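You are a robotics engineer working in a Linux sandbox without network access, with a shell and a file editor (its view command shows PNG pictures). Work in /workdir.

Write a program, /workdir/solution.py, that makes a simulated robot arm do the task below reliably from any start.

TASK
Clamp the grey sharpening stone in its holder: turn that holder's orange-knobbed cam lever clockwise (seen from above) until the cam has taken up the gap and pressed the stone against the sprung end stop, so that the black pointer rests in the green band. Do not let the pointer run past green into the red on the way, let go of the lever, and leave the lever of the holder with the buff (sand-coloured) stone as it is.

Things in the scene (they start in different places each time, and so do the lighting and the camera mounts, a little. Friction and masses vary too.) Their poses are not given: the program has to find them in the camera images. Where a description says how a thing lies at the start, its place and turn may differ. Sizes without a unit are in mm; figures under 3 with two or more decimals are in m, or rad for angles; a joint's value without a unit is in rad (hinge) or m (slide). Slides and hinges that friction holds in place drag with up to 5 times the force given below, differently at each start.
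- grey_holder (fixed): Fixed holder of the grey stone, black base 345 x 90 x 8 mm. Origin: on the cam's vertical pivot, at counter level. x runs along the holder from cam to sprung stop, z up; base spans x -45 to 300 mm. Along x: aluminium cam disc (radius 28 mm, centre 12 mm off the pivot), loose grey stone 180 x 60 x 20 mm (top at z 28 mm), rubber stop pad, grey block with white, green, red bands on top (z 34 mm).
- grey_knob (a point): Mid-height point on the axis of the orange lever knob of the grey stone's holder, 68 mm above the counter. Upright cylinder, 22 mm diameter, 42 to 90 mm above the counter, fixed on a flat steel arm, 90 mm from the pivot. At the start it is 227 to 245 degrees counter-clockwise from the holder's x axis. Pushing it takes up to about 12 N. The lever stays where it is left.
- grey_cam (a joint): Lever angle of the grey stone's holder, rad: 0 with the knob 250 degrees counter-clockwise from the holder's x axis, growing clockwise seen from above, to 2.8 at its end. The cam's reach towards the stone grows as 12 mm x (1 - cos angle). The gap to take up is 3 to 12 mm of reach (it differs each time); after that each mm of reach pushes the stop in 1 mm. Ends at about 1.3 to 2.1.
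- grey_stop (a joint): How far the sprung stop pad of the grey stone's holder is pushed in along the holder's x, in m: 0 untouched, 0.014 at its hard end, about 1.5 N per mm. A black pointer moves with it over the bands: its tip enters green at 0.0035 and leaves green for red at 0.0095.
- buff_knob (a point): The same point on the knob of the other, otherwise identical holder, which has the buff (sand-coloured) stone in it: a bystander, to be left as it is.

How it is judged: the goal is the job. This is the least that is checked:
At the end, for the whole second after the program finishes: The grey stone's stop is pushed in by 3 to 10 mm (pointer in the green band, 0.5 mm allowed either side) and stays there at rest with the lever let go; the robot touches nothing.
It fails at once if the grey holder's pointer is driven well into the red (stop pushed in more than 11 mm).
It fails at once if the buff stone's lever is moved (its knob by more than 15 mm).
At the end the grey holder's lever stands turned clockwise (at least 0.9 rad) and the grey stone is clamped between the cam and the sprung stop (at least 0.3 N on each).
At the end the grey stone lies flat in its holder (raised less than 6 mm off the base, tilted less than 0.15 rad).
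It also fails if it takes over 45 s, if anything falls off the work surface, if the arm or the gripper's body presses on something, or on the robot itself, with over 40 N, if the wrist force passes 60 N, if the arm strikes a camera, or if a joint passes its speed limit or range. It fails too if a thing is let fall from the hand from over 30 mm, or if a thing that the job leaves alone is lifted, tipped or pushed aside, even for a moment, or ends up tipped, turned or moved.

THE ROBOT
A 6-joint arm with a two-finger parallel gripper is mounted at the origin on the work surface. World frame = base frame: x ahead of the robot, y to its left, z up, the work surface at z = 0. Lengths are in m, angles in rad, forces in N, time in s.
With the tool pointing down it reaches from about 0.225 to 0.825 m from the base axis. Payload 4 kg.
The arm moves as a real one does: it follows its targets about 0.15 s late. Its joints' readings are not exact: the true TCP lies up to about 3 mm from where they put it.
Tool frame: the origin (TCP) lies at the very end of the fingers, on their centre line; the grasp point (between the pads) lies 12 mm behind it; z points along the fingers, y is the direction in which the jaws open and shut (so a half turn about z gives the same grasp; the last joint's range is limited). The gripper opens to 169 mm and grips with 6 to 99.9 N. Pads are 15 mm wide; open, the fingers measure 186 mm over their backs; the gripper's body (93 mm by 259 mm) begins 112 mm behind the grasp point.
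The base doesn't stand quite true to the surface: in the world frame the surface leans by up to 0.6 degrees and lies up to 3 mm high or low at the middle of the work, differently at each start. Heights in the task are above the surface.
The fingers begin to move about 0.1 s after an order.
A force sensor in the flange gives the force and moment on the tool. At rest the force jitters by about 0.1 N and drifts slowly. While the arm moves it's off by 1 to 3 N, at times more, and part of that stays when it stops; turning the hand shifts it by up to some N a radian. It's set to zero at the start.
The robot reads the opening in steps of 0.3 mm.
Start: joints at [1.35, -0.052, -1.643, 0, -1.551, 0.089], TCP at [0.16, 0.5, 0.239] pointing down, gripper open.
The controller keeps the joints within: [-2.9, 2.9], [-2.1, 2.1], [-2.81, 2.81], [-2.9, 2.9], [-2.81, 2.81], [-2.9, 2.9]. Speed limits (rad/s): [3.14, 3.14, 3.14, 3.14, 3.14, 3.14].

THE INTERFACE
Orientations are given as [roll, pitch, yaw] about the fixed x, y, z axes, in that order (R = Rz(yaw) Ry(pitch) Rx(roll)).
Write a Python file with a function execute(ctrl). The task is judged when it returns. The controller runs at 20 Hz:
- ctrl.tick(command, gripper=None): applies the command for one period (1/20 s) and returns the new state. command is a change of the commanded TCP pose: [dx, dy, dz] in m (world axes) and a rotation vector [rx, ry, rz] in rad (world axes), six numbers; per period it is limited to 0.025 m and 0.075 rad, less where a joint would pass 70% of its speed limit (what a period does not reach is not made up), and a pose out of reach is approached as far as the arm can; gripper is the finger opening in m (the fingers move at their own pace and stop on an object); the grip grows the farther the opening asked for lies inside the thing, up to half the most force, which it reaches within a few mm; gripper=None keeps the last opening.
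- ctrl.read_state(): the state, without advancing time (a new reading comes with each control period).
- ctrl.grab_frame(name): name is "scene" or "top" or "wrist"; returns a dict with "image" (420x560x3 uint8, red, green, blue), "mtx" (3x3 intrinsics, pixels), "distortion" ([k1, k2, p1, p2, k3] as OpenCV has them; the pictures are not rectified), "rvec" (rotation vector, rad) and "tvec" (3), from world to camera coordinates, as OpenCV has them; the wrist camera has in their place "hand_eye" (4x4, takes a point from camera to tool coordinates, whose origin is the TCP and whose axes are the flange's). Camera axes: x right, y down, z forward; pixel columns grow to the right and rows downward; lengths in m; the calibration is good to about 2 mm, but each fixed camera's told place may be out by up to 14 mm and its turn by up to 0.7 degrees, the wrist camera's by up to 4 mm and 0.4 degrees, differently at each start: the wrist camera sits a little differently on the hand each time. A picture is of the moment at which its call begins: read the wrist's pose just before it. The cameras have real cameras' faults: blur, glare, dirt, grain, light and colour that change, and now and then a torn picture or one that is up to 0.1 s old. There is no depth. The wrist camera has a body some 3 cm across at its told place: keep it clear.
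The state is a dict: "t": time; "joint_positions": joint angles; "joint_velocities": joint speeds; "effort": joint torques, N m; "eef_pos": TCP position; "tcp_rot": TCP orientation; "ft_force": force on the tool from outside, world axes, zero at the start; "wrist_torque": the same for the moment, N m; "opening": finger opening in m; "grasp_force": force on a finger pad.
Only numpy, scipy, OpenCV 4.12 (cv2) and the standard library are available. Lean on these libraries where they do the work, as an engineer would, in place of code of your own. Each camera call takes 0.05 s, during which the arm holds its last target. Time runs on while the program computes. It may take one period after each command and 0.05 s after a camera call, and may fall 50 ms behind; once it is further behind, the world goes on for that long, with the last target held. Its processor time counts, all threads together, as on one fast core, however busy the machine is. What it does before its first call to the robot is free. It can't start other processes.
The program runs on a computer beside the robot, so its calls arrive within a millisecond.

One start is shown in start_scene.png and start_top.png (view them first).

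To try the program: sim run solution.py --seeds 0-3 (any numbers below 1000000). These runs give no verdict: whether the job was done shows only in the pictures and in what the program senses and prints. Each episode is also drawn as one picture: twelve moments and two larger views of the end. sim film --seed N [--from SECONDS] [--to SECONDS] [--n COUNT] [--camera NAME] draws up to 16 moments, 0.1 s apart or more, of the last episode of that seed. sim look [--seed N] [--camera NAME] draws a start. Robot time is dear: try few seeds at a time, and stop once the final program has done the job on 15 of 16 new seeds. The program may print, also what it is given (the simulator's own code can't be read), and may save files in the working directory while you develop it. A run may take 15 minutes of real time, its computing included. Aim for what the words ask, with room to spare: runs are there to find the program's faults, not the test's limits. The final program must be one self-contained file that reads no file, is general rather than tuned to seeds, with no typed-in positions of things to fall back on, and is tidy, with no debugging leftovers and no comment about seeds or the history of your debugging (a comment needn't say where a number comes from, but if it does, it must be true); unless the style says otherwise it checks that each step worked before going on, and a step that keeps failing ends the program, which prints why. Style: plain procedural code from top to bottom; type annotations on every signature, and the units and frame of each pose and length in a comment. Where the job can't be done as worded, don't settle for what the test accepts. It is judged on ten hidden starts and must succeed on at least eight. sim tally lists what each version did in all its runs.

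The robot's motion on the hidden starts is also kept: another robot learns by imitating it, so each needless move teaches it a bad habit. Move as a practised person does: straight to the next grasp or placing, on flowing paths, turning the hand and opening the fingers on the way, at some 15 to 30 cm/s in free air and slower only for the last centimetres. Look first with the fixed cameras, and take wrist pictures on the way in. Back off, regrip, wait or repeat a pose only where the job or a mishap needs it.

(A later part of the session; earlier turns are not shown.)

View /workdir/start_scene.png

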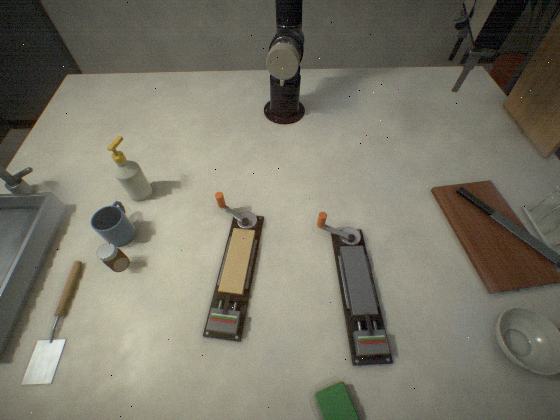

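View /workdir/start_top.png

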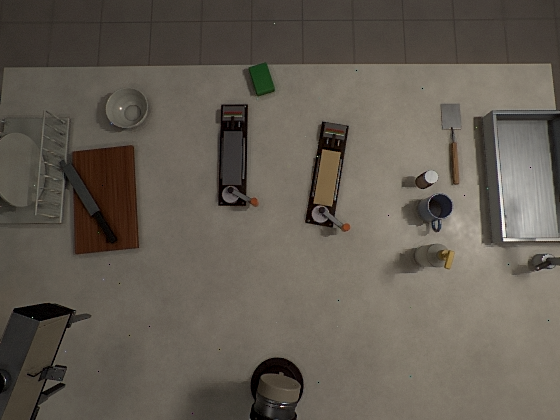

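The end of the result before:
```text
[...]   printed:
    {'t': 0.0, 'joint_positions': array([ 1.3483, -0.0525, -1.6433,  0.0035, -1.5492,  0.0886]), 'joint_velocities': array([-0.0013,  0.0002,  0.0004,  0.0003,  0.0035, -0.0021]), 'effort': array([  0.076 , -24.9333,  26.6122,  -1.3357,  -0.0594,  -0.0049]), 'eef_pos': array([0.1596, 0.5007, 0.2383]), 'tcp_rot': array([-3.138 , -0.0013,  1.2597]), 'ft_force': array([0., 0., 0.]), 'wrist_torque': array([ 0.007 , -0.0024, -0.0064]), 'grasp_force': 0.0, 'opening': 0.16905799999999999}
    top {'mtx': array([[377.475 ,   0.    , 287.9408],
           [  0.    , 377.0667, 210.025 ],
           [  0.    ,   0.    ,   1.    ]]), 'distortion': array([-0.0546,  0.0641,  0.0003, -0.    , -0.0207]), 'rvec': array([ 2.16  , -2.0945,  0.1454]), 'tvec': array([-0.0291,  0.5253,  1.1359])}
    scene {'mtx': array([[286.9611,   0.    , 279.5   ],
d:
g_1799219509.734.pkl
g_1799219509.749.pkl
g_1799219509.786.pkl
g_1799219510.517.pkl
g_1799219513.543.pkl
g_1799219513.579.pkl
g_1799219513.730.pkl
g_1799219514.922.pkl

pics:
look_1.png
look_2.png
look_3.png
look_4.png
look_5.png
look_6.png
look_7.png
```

```bash
cd /workdir; cat > v1.py <<'E'
import pickle,glob,cv2,numpy as np
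def ortho(f,z=0.02,res=0.001):
    xs=np.arange(0.9,0.25,-res); ys=np.arange(0.45,-0.45,-res)
    X,Y=np.meshgrid(xs,ys,indexing='ij')
    P=np.stack([X,Y,np.full_like(X,z)],-1).reshape(-1,3)
    uv=cv2.projectPoints(P,f['rvec'],f['tvec'],f['mtx'],f['distortion'])[0].reshape(*X.shape,2).astype('f4')
    return cv2.remap(f['image'],uv,None,cv2.INTER_CUBIC)[...,::-1]
rows=[]
for p in sorted(glob.glob('d/g_*')):
    s,fr=pickle.load(open(p,'rb'))
    rows.append(ortho(fr['top'][0],res=.0015))
    for n in ('top','scene'):
        f=fr[n][0];R=cv2.Rodrigues(f['rvec'])[0];print(n,-R.T@f['tvec'])
rows.append(rows[0]*0)
cv2.imwrite('m.png',np.vstack([np.hstack(rows[i:i+3]) for i in (0,3,6)]))
E
python3 v1.py
```

View /workdir/m.png

```text
top [ 0.3669163  -0.02664179  1.22794339]
scene [ 0.96001107 -0.08637938  0.73173823]
top [ 0.35779286 -0.01958125  1.22014097]
scene [ 0.96117617 -0.10419416  0.70191753]
top [ 0.36380129 -0.01616465  1.23395627]
scene [ 0.9635547  -0.07429945  0.72692019]
top [ 0.37618916 -0.04023717  1.20618595]
scene [ 0.94882548 -0.08743403  0.75240563]
top [ 0.39562804 -0.03768837  1.21886312]
scene [ 0.95780761 -0.0853277   0.74119613]
top [ 0.36383677 -0.02198894  1.20675292]
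scene [ 0.95908343 -0.09741259  0.73264533]
top [ 0.35904063 -0.0315885   1.22043609]
scene [ 0.96741095 -0.06040879  0.73717296]
top [ 0.3391341  -0.04311057  1.20422692]
scene [ 0.93555048 -0.0978499   0.7100351 ]
```

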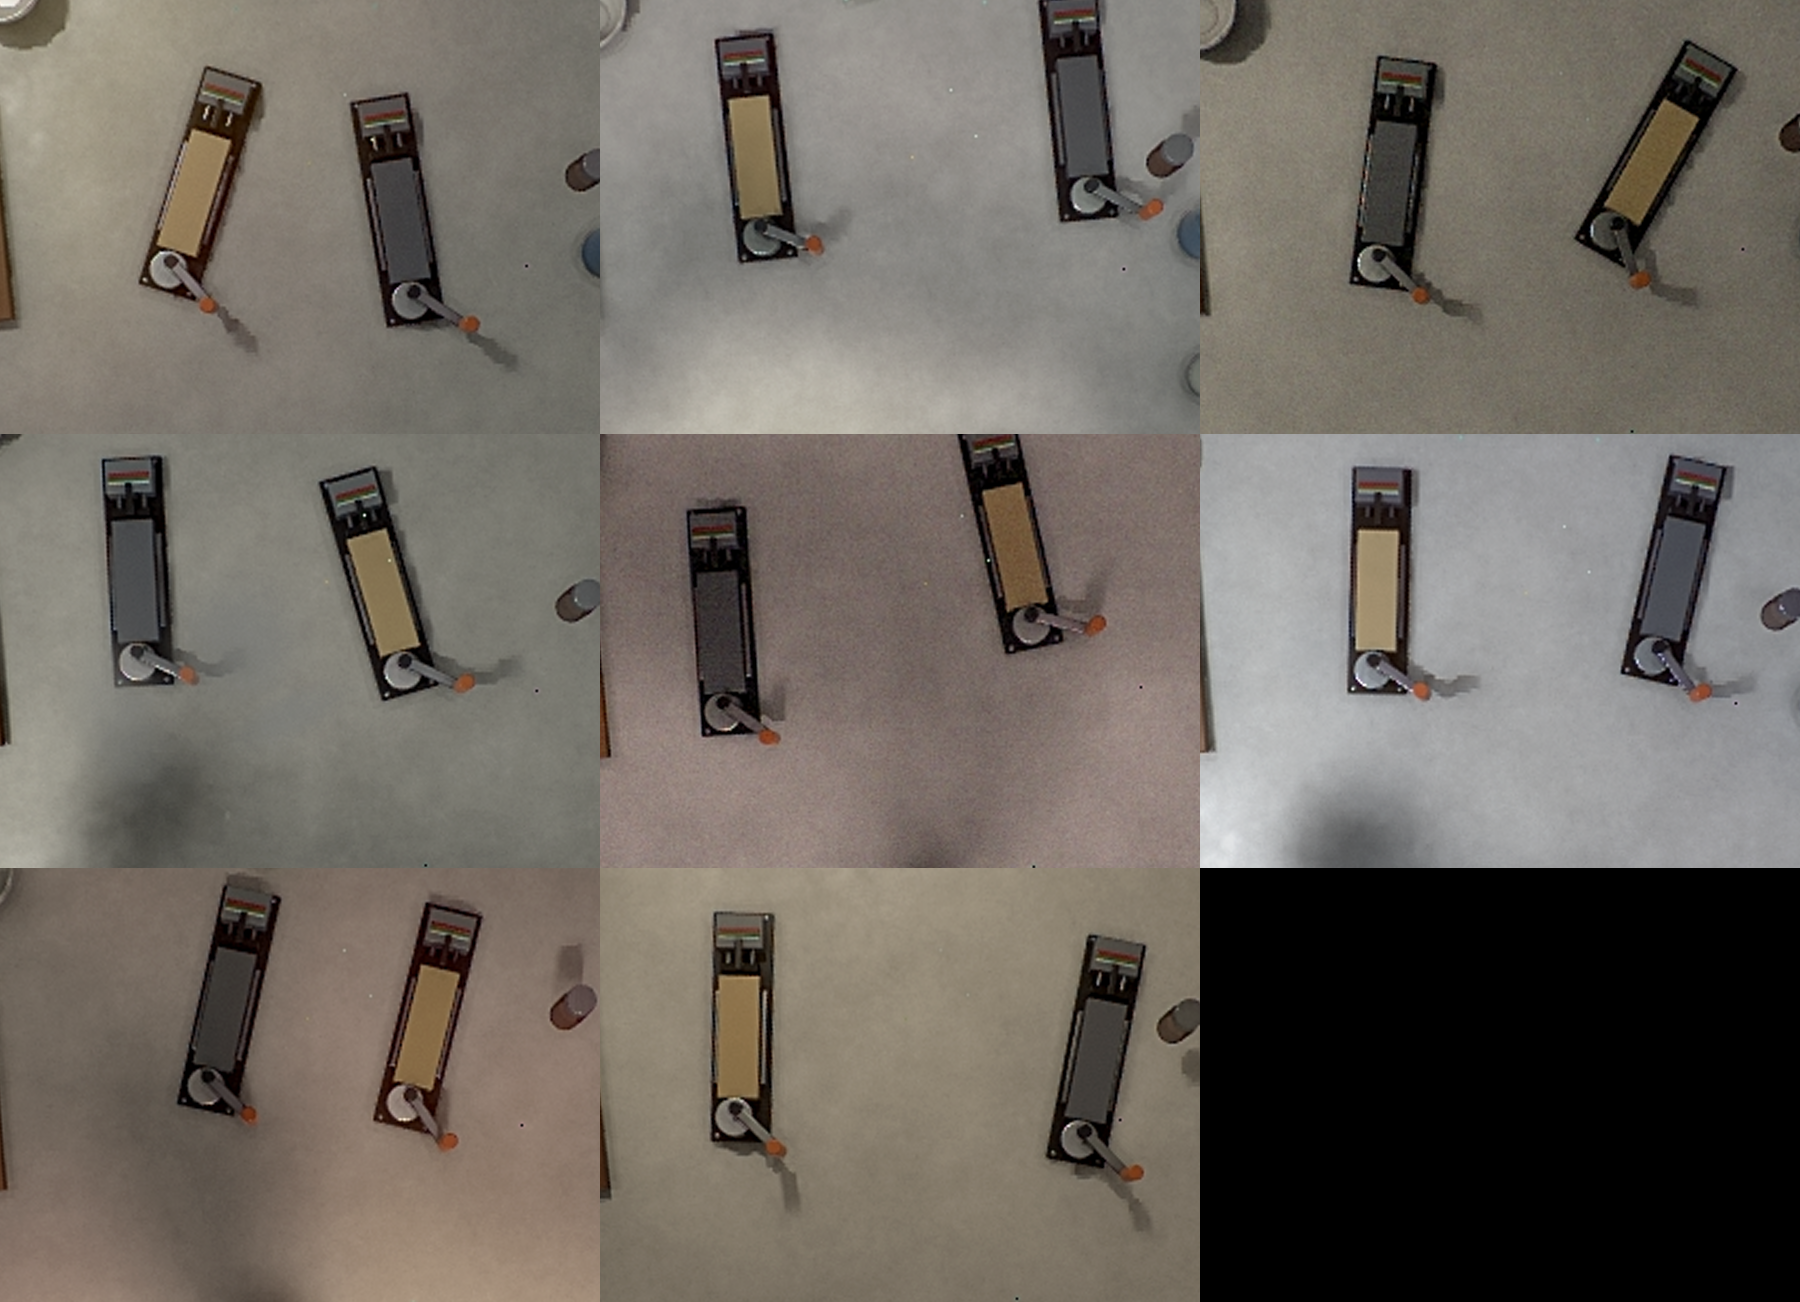

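```bash
cd /workdir; cat > common.py <<'E'
import cv2,numpy as np
from scipy.spatial.transform import Rotation as Rot
from scipy.ndimage import map_coordinates
def view(f,s=None):
    if 'hand_eye' in f:
        T=np.eye(4);T[:3,:3]=Rot.from_euler('xyz',s['tcp_rot']).as_matrix();T[:3,3]=s['eef_pos']
        T=np.linalg.inv(T@f['hand_eye']);R,t=T[:3,:3],T[:3,3]
    else: R,t=cv2.Rodrigues(f['rvec'])[0],np.array(f['tvec'])
    return dict(img=f['image'],R=R,t=t,K=f['mtx'],D=f['distortion'])
def proj(v,P):
    c=P@v['R'].T+v['t'];x=c[...,:2]/c[...,2:];r2=(x*x).sum(-1,keepdims=True);k=v['D']
    x=x*(1+r2*(k[0]+r2*(k[1]+r2*k[4])))
    return x*[v['K'][0,0],v['K'][1,1]]+v['K'][:2,2]
def back(v,uv,z):
    x=cv2.undistortPoints(np.array(uv,float).reshape(-1,1,2),v['K'],v['D']).reshape(-1,2)
    d=np.c_[x,np.ones(len(x))]@v['R'];o=-v['R'].T@v['t']
    return o+d*((z-o[2])/d[:,2:])
def samp(v,P,interp=cv2.INTER_LINEAR):
    uv=proj(v,P).astype('f4');sh=uv.shape[:-1]
    return cv2.remap(v['img'].astype('f4'),uv.reshape(-1,sh[-1],2),None,interp,borderMode=cv2.BORDER_REPLICATE).reshape(*sh,3)
def place(pose,P):
    x,y,a=[np.asarray(q)[...,None] for q in pose];c,s=np.cos(a),np.sin(a)
    X=x+c*P[:,0]-s*P[:,1]
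    return np.stack([X,y+s*P[:,0]+c*P[:,1],np.broadcast_to(P[:,2],X.shape)],-1)
def grid(xs,ys,z): return np.array([(x,y,z) for x in xs for y in ys])/1000
def coarse(v):
    im=cv2.GaussianBlur(v['img'],(3,3),0).astype('f4');r,g,b=im[...,0],im[...,1],im[...,2]
    m=((r-g)/(r+8)>0.3)&((r-b)/(r+8)>0.45)&(r>0.6*np.median(r))
    n,l,st,c=cv2.connectedComponentsWithStats(m.astype('u1'))
    xs=np.arange(-35,291,13);ins=grid(xs,[-40,40],8);out=grid(xs,[-55,55],0)
    ins=np.r_[ins,grid([-40,295],[-30,0,30],8)];out=np.r_[out,grid([-55,310],[-30,0,30],0)]
    res=[]
    for i in range(1,n):
        if not 15<st[i,4]<200: continue
        k=back(v,c[i],0.078)[0]
        A,L=np.meshgrid(np.radians(np.arange(-180,180,2)),np.radians(np.arange(222,251,2.5)));A=A.ravel();L=L.ravel()
        pose=np.array([k[0]-.09*np.cos(A+L),k[1]-.09*np.sin(A+L),A])
        a=samp(v,place(pose,ins)).sum(-1);o=samp(v,place(pose,out)).sum(-1)
        sc=((o-a)/(o+a+30)).mean(1);j=sc.argmax()
        col=np.median(samp(v,place(pose[:,j],grid(range(50,180,10),[-12,0,12],28))),0)
        res.append((sc[j],pose[:,j],k,(col[0]-col[2])/col.sum(),np.degrees(L[j])))
    res.sort(key=lambda r:-r[0]);return res
if __name__=='__main__':
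    import glob,pickle,time
    np.set_printoptions(precision=3,suppress=True)
    for p in sorted(glob.glob('d/g_*')):
        s,fr=pickle.load(open(p,'rb'));t=time.time();R=coarse(view(fr['top'][0]));print(p,time.time()-t)
        for r in R[:4]:print('  ',r)
E
python3 common.py
cat > survey.py <<'E'
import pickle,time
E
sed '/^if __name__/,$d' common.py >> survey.py; cat >> survey.py <<'E'
def execute(ctrl):
    log=[]
    def g(n):
        s=ctrl.read_state();f=ctrl.grab_frame(n);log.append((n,s,f));return view(f,s)
    top=g('top');g('scene')
    h=min(coarse(top)[:2],key=lambda r:r[3]);pose=h[1];k=h[2]
    s=ctrl.read_state();cur=[np.array(s['eef_pos']),Rot.from_euler('xyz',s['tcp_rot'])]
    def go(p,yaw,T):
        R=Rot.from_euler('xyz',[np.pi,0,yaw]);dp=np.array(p)-cur[0];dr=(R*cur[1].inv()).as_rotvec()
        u=np.linspace(0,1,int(T*20)+1);u=u*u*(3-2*u)
        for d in np.diff(u): ctrl.tick(np.r_[dp,dr]*d,0.05)
        cur[:]=[np.array(p),R]
        for _ in range(8): s=ctrl.tick(np.zeros(6))
        print(p,s['eef_pos'],s['ft_force'])
        g('wrist');g('wrist')
    yaw=np.arctan2(pose[1]-k[1],pose[0]-k[0])
    go([k[0],k[1],0.2],yaw,3);go([k[0],k[1],0.13],yaw,1)
    for x,z,dy in ((0.07,0.12,np.pi/2),(0.2,0.06,np.pi/2),(0.2,0.06,0)):
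        p=place(pose,np.array([[x,0,z]]))[0];go(p,pose[2]+dy,1.8)
    pickle.dump((pose,log),open(f'/workdir/d/s_{pose[0]:.3f}_{pose[1]:.3f}.pkl','wb'))
E
sim run survey.py --seeds 0-2; ls d
```

```text
d/g_1799219509.734.pkl 0.13393497467041016
   (np.float32(0.57539696), array([ 0.461, -0.168,  0.175]), array([ 0.412, -0.244,  0.078]), np.float32(0.0013559734), np.float64(227.0))
   (np.float32(0.42691302), array([ 0.509,  0.187, -0.279]), array([0.439, 0.131, 0.078]), np.float32(0.16396171), np.float64(234.50000000000003))
   (np.float32(0.12073073), array([0.476, 0.596, 0.175]), array([0.423, 0.523, 0.078]), np.float32(0.18821637), np.float64(224.5))
   (np.float32(0.11759549), array([ 0.692, -0.208, -2.967]), array([ 0.709, -0.119,  0.078]), np.float32(0.03018256), np.float64(249.5))
d/g_1799219509.749.pkl 0.05660271644592285
   (np.float32(0.64977825), array([0.556, 0.207, 0.105]), array([0.526, 0.122, 0.078]), np.float32(0.15606007), np.float64(244.5))
   (np.float32(0.5941964), array([ 0.624, -0.283,  0.105]), array([ 0.576, -0.359,  0.078]), np.float32(-0.0076762764), np.float64(232.00000000000003))
d/g_1799219509.786.pkl 0.20285654067993164
   (np.float32(0.6995324), array([ 0.561, -0.171, -0.524]), array([ 0.476, -0.201,  0.078]), np.float32(0.210969), np.float64(229.50000000000003))
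   (np.float32(0.601703), array([ 0.519,  0.175, -0.105]), array([0.454, 0.113, 0.078]), np.float32(0.031474397), np.float64(229.50000000000003))
   (np.float32(0.31081572), array([0.518, 0.497, 0.105]), array([0.458, 0.431, 0.078]), np.float32(0.2171273), np.float64(222.0))
   (np.float32(0.23171198), array([0.488, 0.556, 0.314]), array([0.477, 0.467, 0.078]), np.float32(0.23982675), np.float64(244.5))
d/g_1799219510.517.pkl 0.10199809074401855
   (np.float32(0.6342827), array([ 0.557, -0.155,  0.279]), array([ 0.52 , -0.237,  0.078]), np.float32(0.15533583), np.float64(229.50000000000003))
   (np.float32(0.14718996), array([0.61 , 0.507, 0.07 ]), array([0.551, 0.44 , 0.078]), np.float32(0.1839377), np.float64(224.5))
   (np.float32(0.0796563), array([0.562, 0.529, 0.209]), array([0.509, 0.457, 0.078]), np.float32(0.16980755), np.float64(222.0))
   (np.float32(0.068833925), array([0.479, 0.578, 0.698]), array([0.509, 0.493, 0.078]), np.float32(0.20434582), np.float64(249.5))
d/g_1799219513.543.pkl 0.0793919563293457
   (np.float32(0.6855221), array([ 0.624, -0.193,  0.209]), array([ 0.603, -0.281,  0.078]), np.float32(0.21515393), np.float64(244.5))
   (np.float32(0.67828315), array([0.494, 0.261, 0.07 ]), array([0.444, 0.187, 0.078]), np.float32(0.03960003), np.float64(232.00000000000003))
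   (np.float32(0.10501575), array([ 0.657, -0.592,  3.037]), array([ 0.728, -0.536,  0.078]), np.float32(0.04296809), np.float64(224.5))
d/g_1799219513.579.pkl 0.05527853965759277
   (np.float32(0.6022097), array([ 0.575, -0.231, -0.244]), array([ 0.506, -0.289,  0.078]), np.float32(-0.042889427), np.float64(234.50000000000003))
   (np.float32(0.5734888), array([ 0.558,  0.188, -0.035]), array([0.509, 0.112, 0.078]), np.float32(0.12103389), np.float64(239.5))
d/g_1799219513.730.pkl 0.12809252738952637
   (np.float32(0.6854412), array([ 0.585,  0.135, -0.209]), array([0.522, 0.072, 0.078]), np.float32(0.049557563), np.float64(237.00000000000003))
   (np.float32(0.58568674), array([ 0.56 , -0.162, -0.244]), array([ 0.484, -0.211,  0.078]), np.float32(0.20981981), np.float64(227.0))
   (np.float32(0.15059645), array([ 0.738, -0.29 ,  2.897]), array([ 0.789, -0.216,  0.078]), np.float32(0.08127877), np.float64(249.5))
   (np.float32(0.094202854), array([0.53 , 0.653, 0.   ]), array([0.478, 0.58 , 0.078]), np.float32(0.15731514), np.float64(234.50000000000003))
d/g_1799219514.922.pkl 0.0754392147064209
   (np.float32(0.6495686), array([ 0.502, -0.269, -0.209]), array([ 0.438, -0.333,  0.078]), np.float32(0.043373037), np.float64(237.00000000000003))
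   (np.float32(0.50747764), array([0.535, 0.243, 0.   ]), array([0.474, 0.177, 0.078]), np.float32(0.20286854), np.float64(227.0))
   (np.float32(0.13036662), array([ 0.663, -0.34 ,  2.688]), array([ 0.748, -0.311,  0.078]), np.float32(0.042010892), np.float64(224.5))
seed 0: ran (13.37 s, 0.07 s of it while the program computed)
  peaks (forces smoothed over 0.04 s; joint_speed as a share of its limit): {'wrist_N': 1.55, 'joint_speed': 0.41}
  printed:
    [np.float64(0.5198216440911523), np.float64(-0.23724626297886375), 0.2] [ 0.5210249  -0.23670068  0.20139563] [ 0.22060628  0.10718822 -0.17788087]
    [np.float64(0.5198216440911523), np.float64(-0.23724626297886375), 0.13] [ 0.52111575 -0.2373242   0.13150235] [ 0.9105867  -0.23588226 -0.14850696]
    [ 0.62443235 -0.13605513  0.12      ] [ 0.62571563 -0.13625323  0.12140143] [-5.87387901 -0.49476517 -0.13758141]
    [ 0.74939638 -0.10022228  0.06      ] [ 0.75068746 -0.10024052  0.06148794] [-6.20765643 -0.83392745 -0.09070607]
    [ 0.74939638 -0.10022228  0.06      ] [ 0.75063705 -0.10015572  0.06133301] [ 7.52851104 -6.00854545 -0.2232402 ]
seed 1: ran (13.3 s)
  peaks (forces smoothed over 0.04 s; joint_speed as a share of its limit): {'wrist_N': 1.09, 'joint_speed': 0.41}
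  printed:
    [np.float64(0.5761676100652515), np.float64(-0.3593938922004805), 0.2] [ 0.57751987 -0.3604203   0.20157358] [-1.54243738 -0.12328462 -0.08920187]
    [np.float64(0.5761676100652515), np.float64(-0.3593938922004805), 0.13] [ 0.57843834 -0.35972891  0.13151029] [-1.39184799 -0.68002291  0.53663736]
    [ 0.69347688 -0.27575257  0.12      ] [ 0.69517154 -0.27645746  0.12137074] [ 1.8266664   1.88040429 -0.18621147]
    [ 0.82276472 -0.26216387  0.06      ] [ 0.82543783 -0.2608683   0.06153016] [1.89077739 2.46189294 0.21030968]
    [ 0.82276472 -0.26216387  0.06      ] [ 0.82428571 -0.26320392  0.06136151] [-7.22359438 -0.40959142  0.02674335]
seed 2: ran (13.48 s, 0.18 s of it while the program computed)
  peaks (forces smoothed over 0.04 s; joint_speed as a share of its limit): {'wrist_N': 1.42, 'joint_speed': 0.41}
  printed:
    [np.float64(0.45354602038873854), np.float64(0.11311661922973175), 0.2] [0.45466525 0.11243688 0.20017897] [-0.65991292 -1.47379956  0.37875599]
    [np.float64(0.45354602038873854), np.float64(0.11311661922973175), 0.13] [0.45487813 0.11217776 0.1303223 ] [-0.53941585 -1.18345809  0.09521415]
    [0.58844625 0.16775154 0.12      ] [0.58990626 0.16644561 0.1202479 ] [-0.47059557  0.49985421 -0.05292296]
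    [0.71773409 0.15416284 0.06      ] [0.71899539 0.15334032 0.06033499] [-0.33179048  0.07388023  0.43577908]
    [0.71773409 0.15416284 0.06      ] [0.71893863 0.15331936 0.0601987 ] [-2.56795038 -1.59423121  0.63412328]
seed 0 drawn, picture: /workdir/pics/film_11_0.png
seed 1 drawn, picture: /workdir/pics/film_11_1.png
seed 2 drawn, picture: /workdir/pics/film_11_2.png
3 run
g_1799219509.734.pkl
g_1799219509.749.pkl
g_1799219509.786.pkl
g_1799219510.517.pkl
g_1799219513.543.pkl
g_1799219513.579.pkl
g_1799219513.730.pkl
g_1799219514.922.pkl
s_0.519_0.175.pkl
s_0.557_-0.155.pkl
s_0.624_-0.283.pkl
```

```bash
cd /workdir; cat > v2.py <<'E'
import pickle,glob
from common import *
rows=[];o=[]
for p in sorted(glob.glob('d/s_*')):
    pose,log=pickle.load(open(p,'rb'))
    W=[f['image'][:320,:,::-1] for n,s,f in log if n=='wrist'][::2]
    rows.append(np.vstack(W))
cv2.imwrite('m.png',np.hstack(rows))
E
python3 v2.py
```

View /workdir/m.png

View /workdir/pics/film_11_1.png

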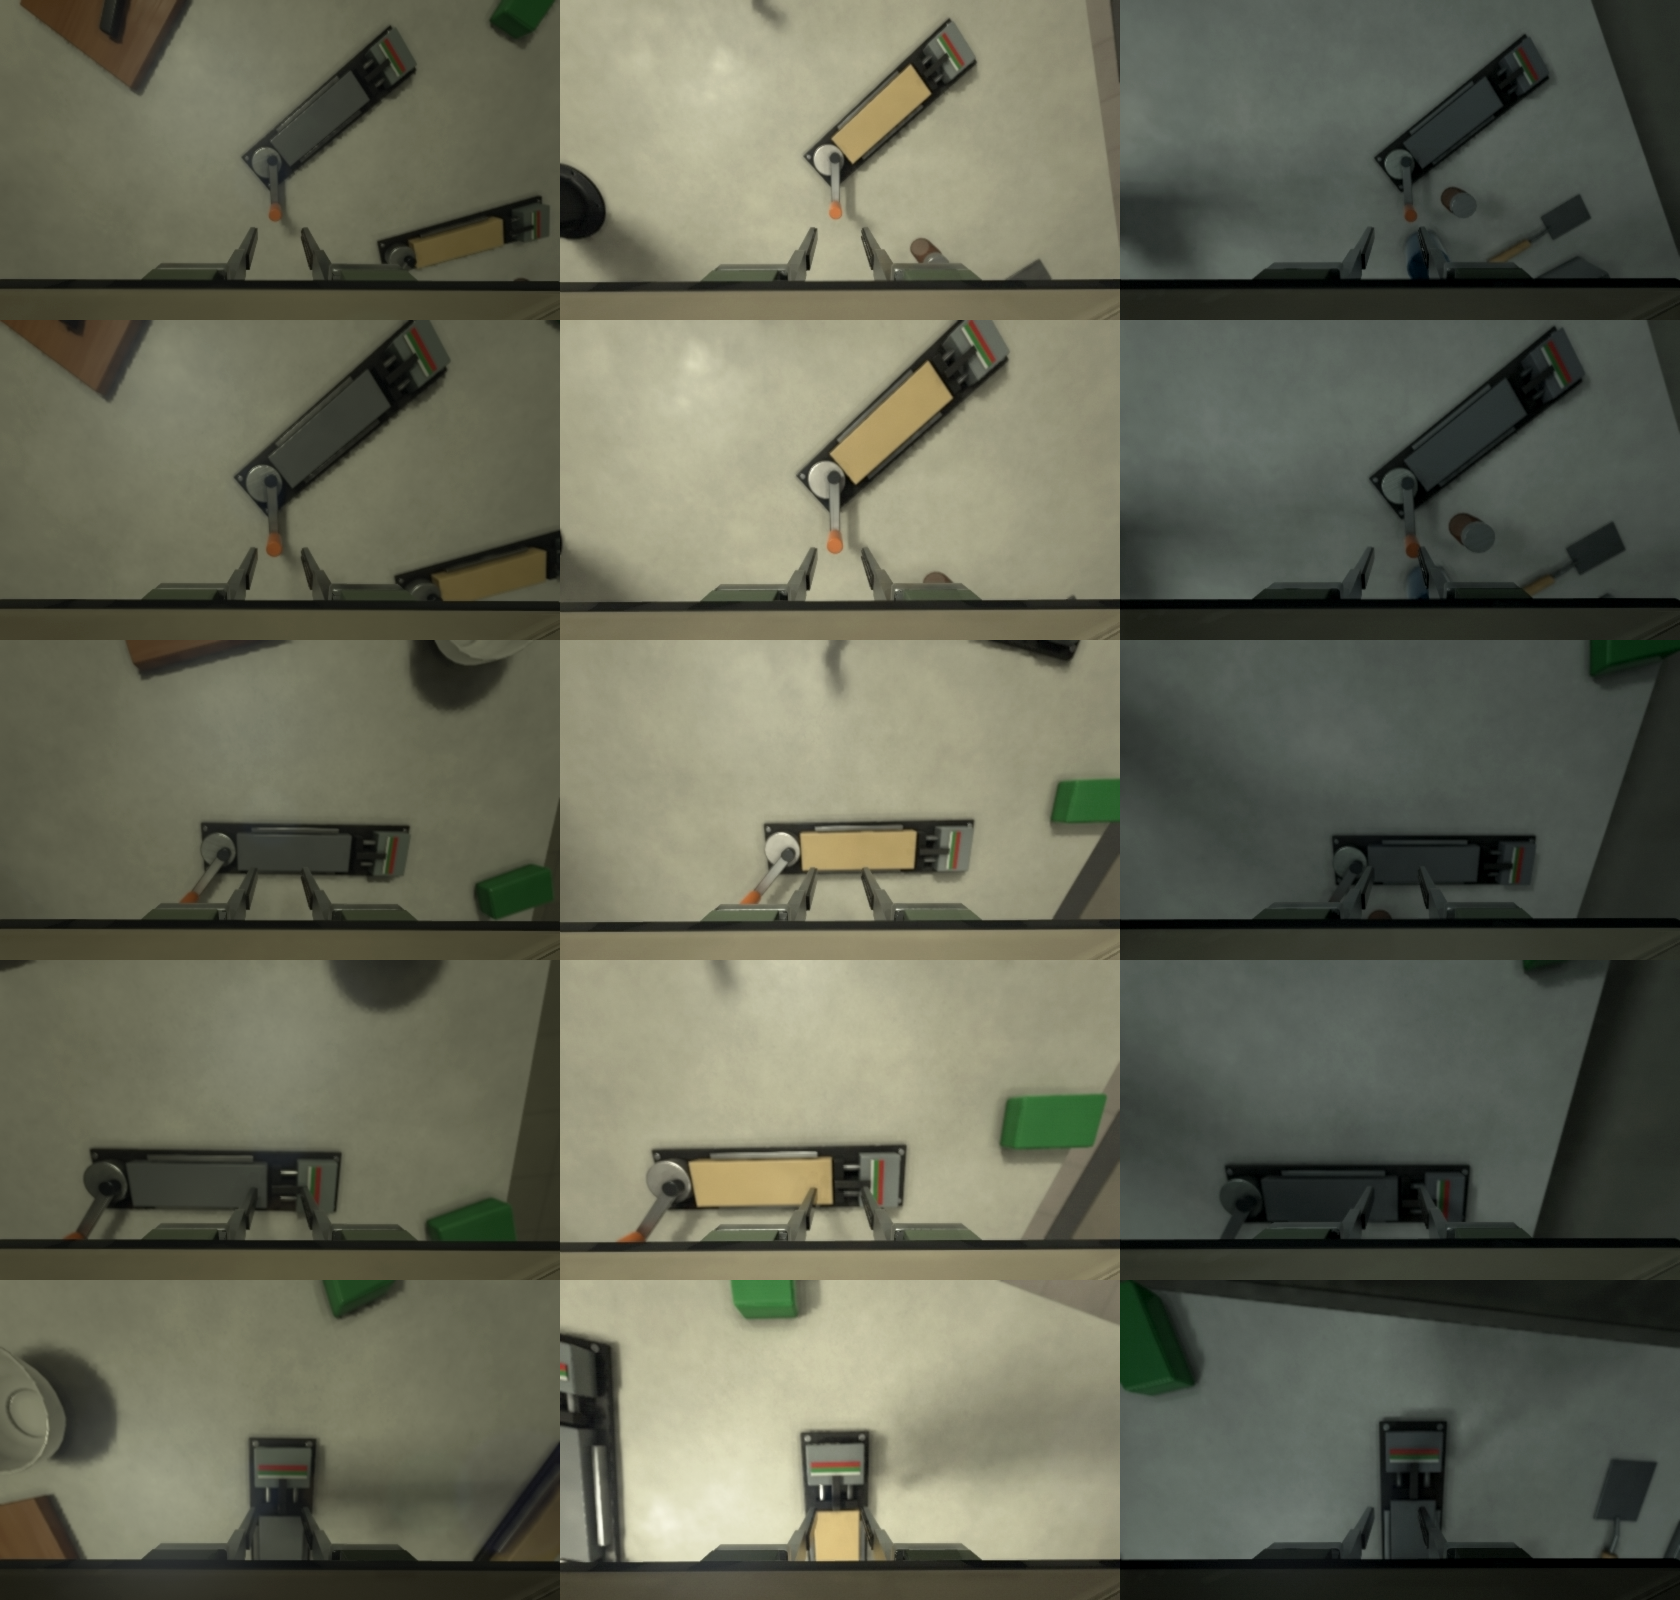

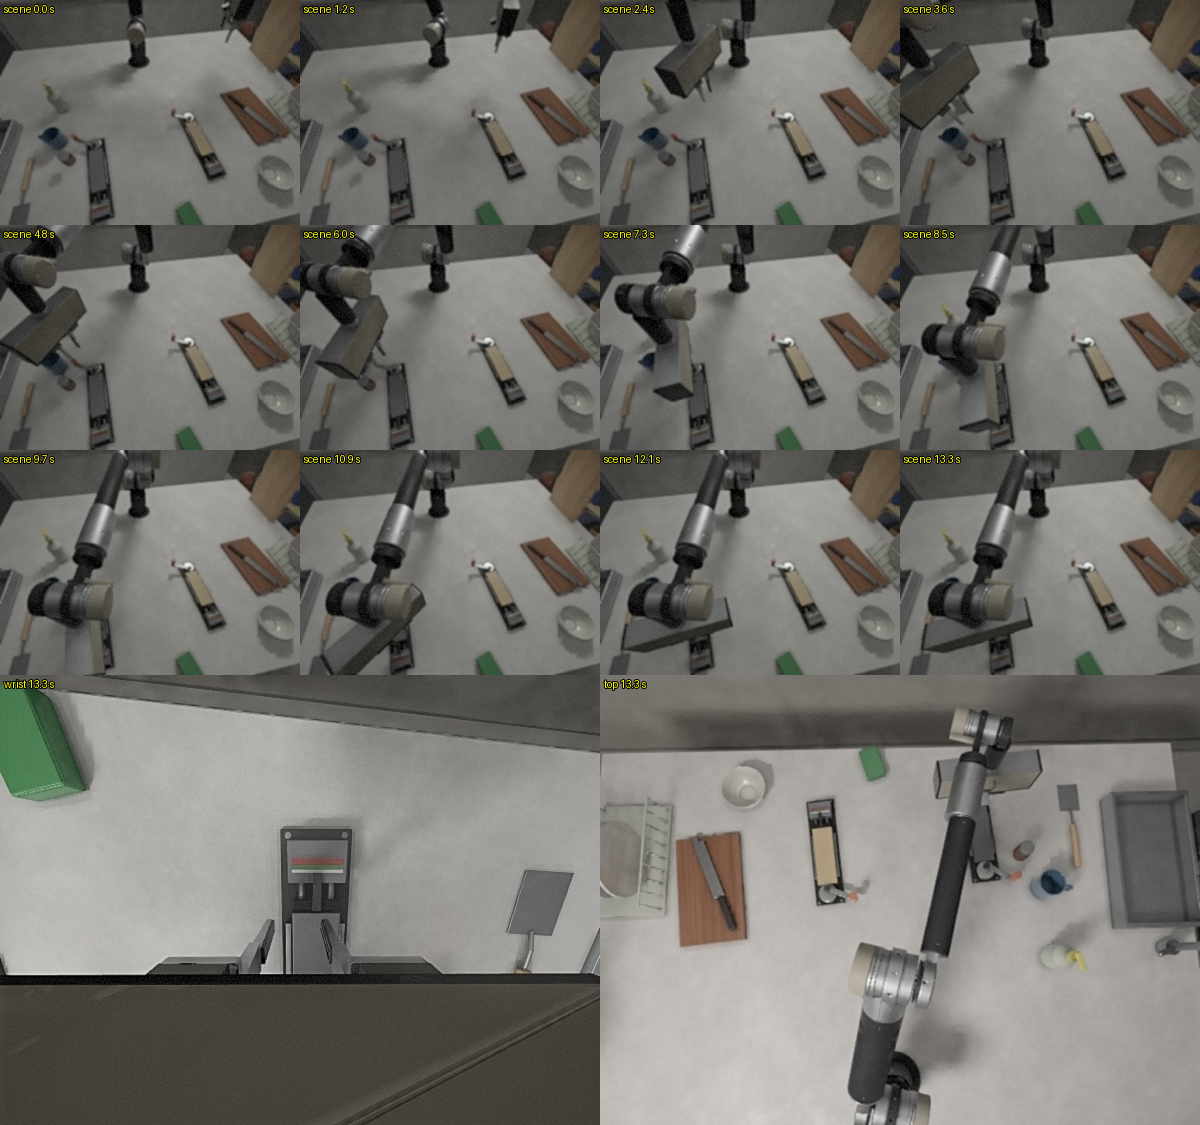

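```bash
cd /workdir; cat > v3.py <<'E'
import pickle,glob
from common import *
from scipy.optimize import minimize
def ortho(v,pose,z,x0=-60,x1=320,w=55,res=.25):
    X,Y=np.meshgrid(np.arange(x0,x1,res),np.arange(w,-w,-res));P=np.stack([X,Y,0*X+z],-1)/1000
    im=samp(v,place(pose,P.reshape(-1,3)).reshape(P.shape),cv2.INTER_CUBIC)
    im=np.clip(im/np.percentile(im,99),0,1)**.7*255
    im=np.ascontiguousarray(im[...,::-1].astype('u1'))
    for x in range(x0,x1,10):
        c=int((x-x0)/res);cv2.line(im,(c,0),(c,10),(0,0,255));
        if x%20==0:cv2.putText(im,str(x),(c-10,24),0,.4,(0,0,255))
    return im
if __name__=='__main__':
  rows=[]
  for p in sorted(glob.glob('d/s_*'))[:2]:
    pose,log=pickle.load(open(p,'rb'))
    for i in (2,6): n,s,f=log[i];rows.append(ortho(view(f,s),pose,31))
  cv2.imwrite('m.png',np.vstack(rows))
  rows=[]
  for p in sorted(glob.glob('d/s_*')):
    pose,log=pickle.load(open(p,'rb'))
    rows.append(np.hstack([ortho(view(log[i][2],log[i][1]),pose,34,190,320,res=.3) for i in (0,1,2,10)]))
  cv2.imwrite('m2.png',np.vstack(rows))
E
python3 v3.py
```

View /workdir/m.png

View /workdir/m2.png

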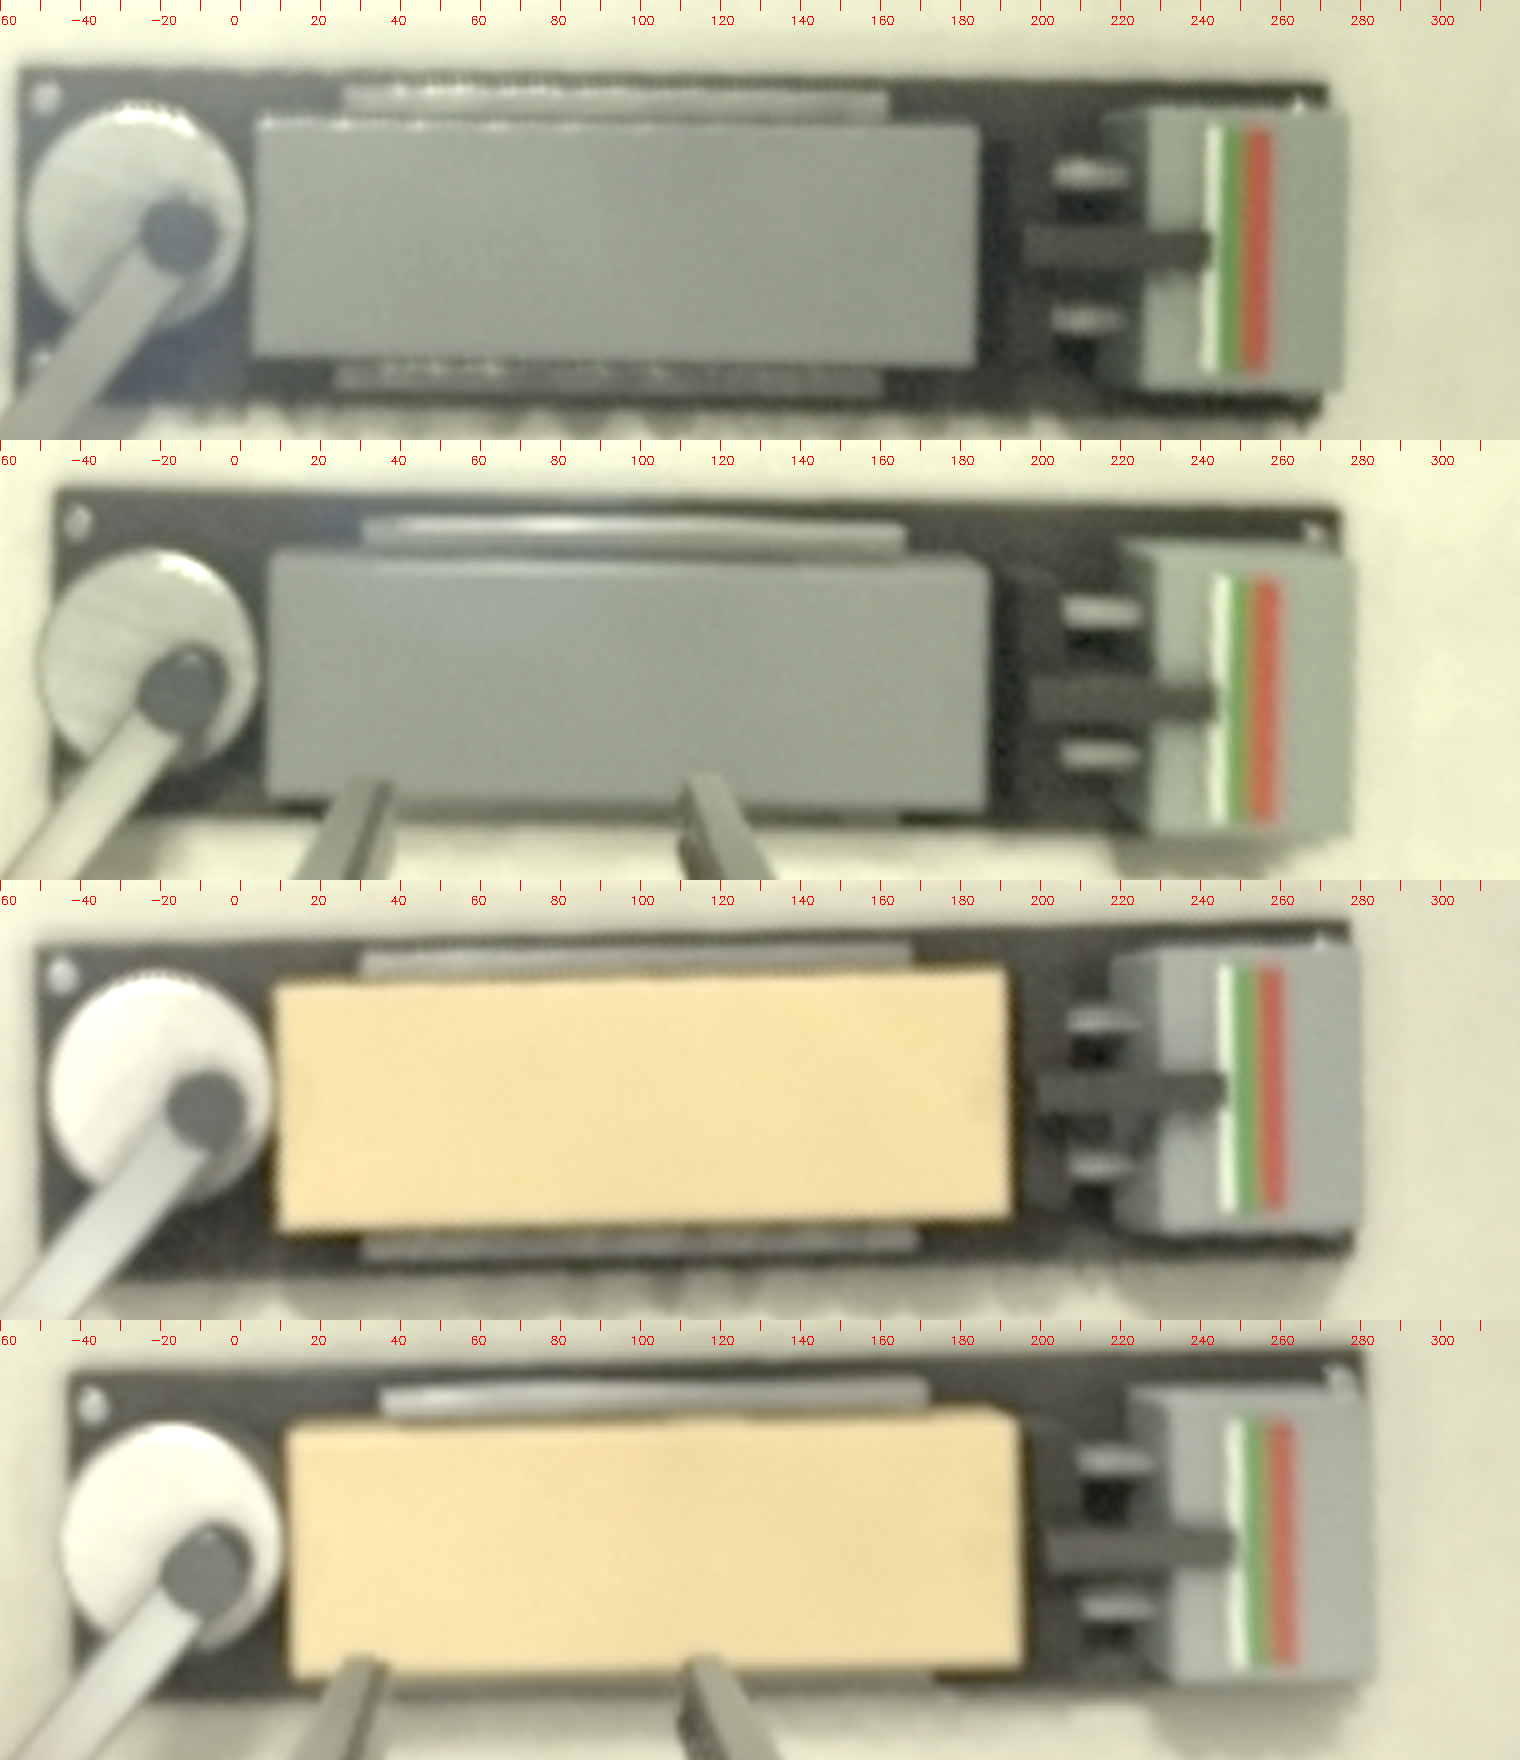

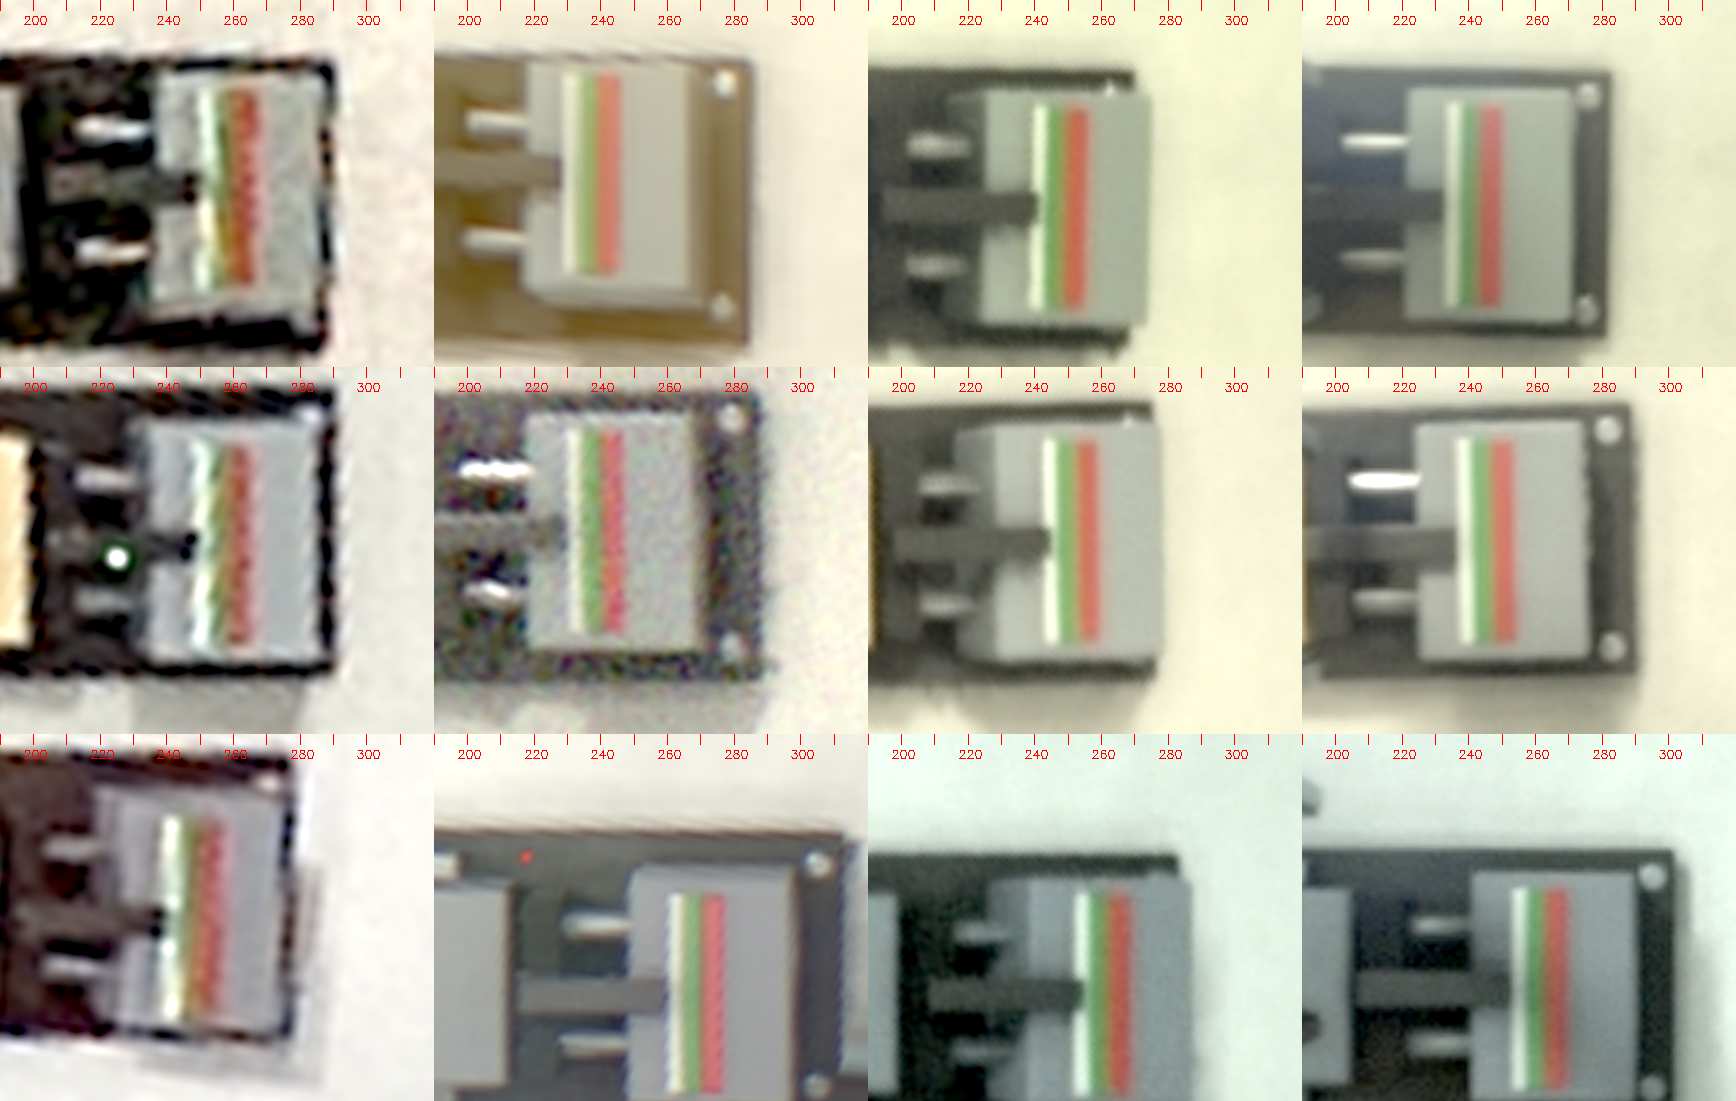

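```bash
cd /workdir; cat > v4.py <<'E'
import pickle,glob
from common import *
from scipy.ndimage import gaussian_filter1d as gf
from scipy.signal import find_peaks
def prof(v,pose,z,ys,x0=-75,x1=325):
    xs=np.arange(x0,x1,.25);X,Y=np.meshgrid(xs,ys);P=np.stack([X,Y,0*X+z],-1)/1000
    return xs,samp(v,place(pose,P.reshape(-1,3)).reshape(P.shape),cv2.INTER_CUBIC).mean(0)
def edges(xs,p,th=.12):
    g=gf(p,3,order=1);a=np.abs(g);i=find_peaks(a,height=th*a.max())[0]
    return ' '.join(f'{xs[j]:.1f}{"+" if g[j]>0 else "-"}' for j in i)
for p in sorted(glob.glob('d/s_*')):
    pose,log=pickle.load(open(p,'rb'));print(p)
    for i in (1,2,6,8):
        v=view(log[i][2],log[i][1]);print(' view',i)
        xs,q=prof(v,pose,8,np.arange(-5,15));print('   z8 ',edges(xs,q.sum(1),.25))
        xs,q=prof(v,pose,28,np.arange(-10,10));print('   z28',edges(xs,q.sum(1)))
        xs,q=prof(v,pose,34,np.arange(8,20),200);print('   z34',edges(xs,q.sum(1)),'| RG',edges(xs,q[:,0]-q[:,1],.3))
E
python3 v4.py
```

```text
d/s_0.519_0.175.pkl
 view 1
   z8  -73.5- -70.2- -15.0+ 168.0- 208.2+ 219.5+ 223.2- 237.8+ 258.5- 278.8+
   z28 -58.8- -55.2- -13.8+ -8.5- -1.5+ 176.2- 215.2+ 226.5+ 230.2- 244.2+ 264.2- 270.2- 284.2+
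   z34 201.0+ 218.0+ 228.5+ 233.2- 241.8+ 246.0+ 266.0- 272.0- 286.0+ | RG 239.0+ 245.5-
 view 2
   z8  -59.5- -55.2+ -26.0- -6.0+ 0.8- 4.8+ 195.2- 240.5+ 255.8+ 259.8- 272.8+ 293.5+
   z28 -61.5- -57.0- -53.0+ -24.8- -5.8+ 0.8- 4.2+ 185.5- 197.2+ 228.8+ 243.5+ 247.2- 259.2+ 279.0+
   z34 202.2+ 220.0- 225.5+ 239.5+ 243.2- 255.8+ 275.0+ | RG 242.5- 249.2+ 256.0-
 view 6
   z8  -59.5- -2.5- 2.5+ 195.5- 240.5+ 255.8+ 260.2- 273.2+ 294.5+
   z28 -52.8- -49.0+ -26.5- -19.5- -3.8+ 2.8- 6.8+ 187.8- 196.2+ 230.5+ 244.8+ 249.0- 261.0+ 281.0+
   z34 205.0+ 222.2- 227.5+ 241.5+ 245.8- 257.8+ 277.2+ | RG 251.2+ 258.0-
 view 8
   z8  -72.2- -25.5+ -15.2- -9.8+ 186.0- 205.0+ 230.0+ 243.8+ 248.0- 261.5+ 284.0- 288.2+
   z28 -53.5- -5.8+ 1.8- 5.5+ 186.8- 227.2+ 240.5+ 244.5- 257.0+ 277.8- 281.8+ 286.8+
   z34 204.8+ 209.0+ 223.8- 227.5+ 239.8+ 243.8- 255.8+ 276.2- 280.0+ 284.8+ | RG 243.5- 249.5+ 256.2-
d/s_0.557_-0.155.pkl
 view 1
   z8  -51.5- -25.8+ -18.5- -14.0+ 174.2- 224.0+ 228.0- 241.2+ 264.0- 267.5- 284.5+ 289.0+
   z28 -64.0- -39.8- -14.2+ -7.8- -3.2+ 180.2- 194.2- 206.5- 216.5+ 228.8+ 232.5- 245.5+ 267.5- 270.5- 277.8+ 282.2+ 287.5+ 292.0+
   z34 201.0- 212.5+ 217.5+ 224.8- 230.0+ 233.8- 241.5+ 246.8+ 267.5- 272.2- 278.2+ 282.8+ 288.0+ 292.5+ 301.2+ | RG 235.0- 240.2+ 246.8-
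 view 2
   z8  -53.8- -49.5+ -18.8- 1.5+ 7.5- 11.0+ 203.2- 259.5+ 263.8- 297.5+
   z28 -51.5- -47.5+ -23.2- -18.0- 1.2+ 7.0- 10.2+ 193.2- 231.8+ 247.0+ 250.8- 263.0+ 283.0+
   z34 219.5+ 228.2+ 242.5+ 246.2- 258.8+ 278.5+ | RG 246.0- 252.5+ 259.0-
 view 6
   z8  -48.2+ 4.2- 8.5+ 203.5- 244.5+ 259.8+ 264.2- 277.2+ 299.2+
   z28 -48.5- -44.8+ -20.8- 2.2+ 8.8- 12.5+ 195.8- 202.5+ 234.5+ 249.0+ 253.0- 265.2+ 286.0+
   z34 221.0+ 231.2+ 245.0+ 249.2- 261.5+ 281.5+ | RG 248.5- 255.0+ 262.2-
 view 8
   z8  -10.5- -6.2+ 192.8- 232.0+ 247.2+ 251.8- 265.5+ 288.2- 295.5+
   z28 -51.5- -31.8- -2.2+ 1.8+ 5.5- 9.0+ 193.5- 197.0+ 229.5+ 244.2+ 248.2- 261.0+ 282.2- 289.0+
   z34 229.0+ 243.0+ 247.0- 259.5+ 280.2- 286.8+ | RG 246.8- 253.0+ 259.8-
d/s_0.624_-0.283.pkl
 view 1
   z8  -29.0- 22.8+ 50.2+ 190.2- 206.0- 244.5+ 257.0+ 260.8- 294.5- 300.2+ 306.5- 311.5+
   z28 -48.5- -44.8+ -22.0- -17.8- -13.2+ -6.2+ 4.0- 16.5- 18.2- 26.8- 32.2+ 210.2- 215.2+ 230.2+ 247.5+ 259.8+ 263.2- 267.8- 271.0+ 276.5+ 296.0- 312.8+ 320.5+
   z34 211.8- 216.5+ 249.0+ 297.0- 302.2+ 308.2- 313.2+ 317.2+ | RG 216.0+ 219.0- 296.2+ 300.5- 312.5-
 view 2
   z8  -41.2- -33.0+ -24.8+ 15.2- 21.2+ 212.0- 254.2+ 269.0+ 273.2- 306.5+
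   z28 -39.5- -33.0+ -24.0+ 8.0- 16.0- 20.5+ 201.5- 218.8+ 229.2+ 242.0+ 256.0+ 260.0- 273.0+ 291.8+
   z34 238.0+ 273.8+ 283.5+ 293.0+ | RG 222.5- 229.0- 239.2- 256.0- 262.5+ 267.8- 270.8- 272.8- 283.0- 289.2- 292.5-
 view 6
   z8  -39.2- -35.0+ 19.8+ 189.0- 242.5+ 304.8+
   z28 -32.8- -28.0+ -22.8+ -18.2+ 2.5- 6.8- 11.0- 14.8- 22.8+ 203.0- 222.0+ 232.2+ 243.2+ 257.0+ 261.5- 273.8+ 293.2+
   z34 229.5+ 277.0+ 282.5- 286.5+ | RG 205.0+ 207.5- 211.5- 220.2+ 227.5- 229.8+ 233.5- 240.5- 244.8+ 259.0+ 263.2+ 270.0- 273.2- 287.8- 299.8- 302.2- 306.5+ 309.5+ 322.2+
 view 8
   z8  -39.5- 38.8+ 184.2- 240.8+ 299.0- 304.0+
   z28 -32.8- -22.0- -2.8- 9.0- 14.5- 21.8+ 202.5- 207.2+ 223.5+ 238.2+ 254.2+ 258.5- 271.0+ 291.5- 296.2+ 301.0+ 308.2+
   z34 237.5+ 285.0+ 291.0- 294.8+ | RG 211.8+ 234.2- 238.2- 245.0- 281.0+ 283.2- 289.8+ 294.8- 297.2- 300.5- 311.0+ 314.0+
```

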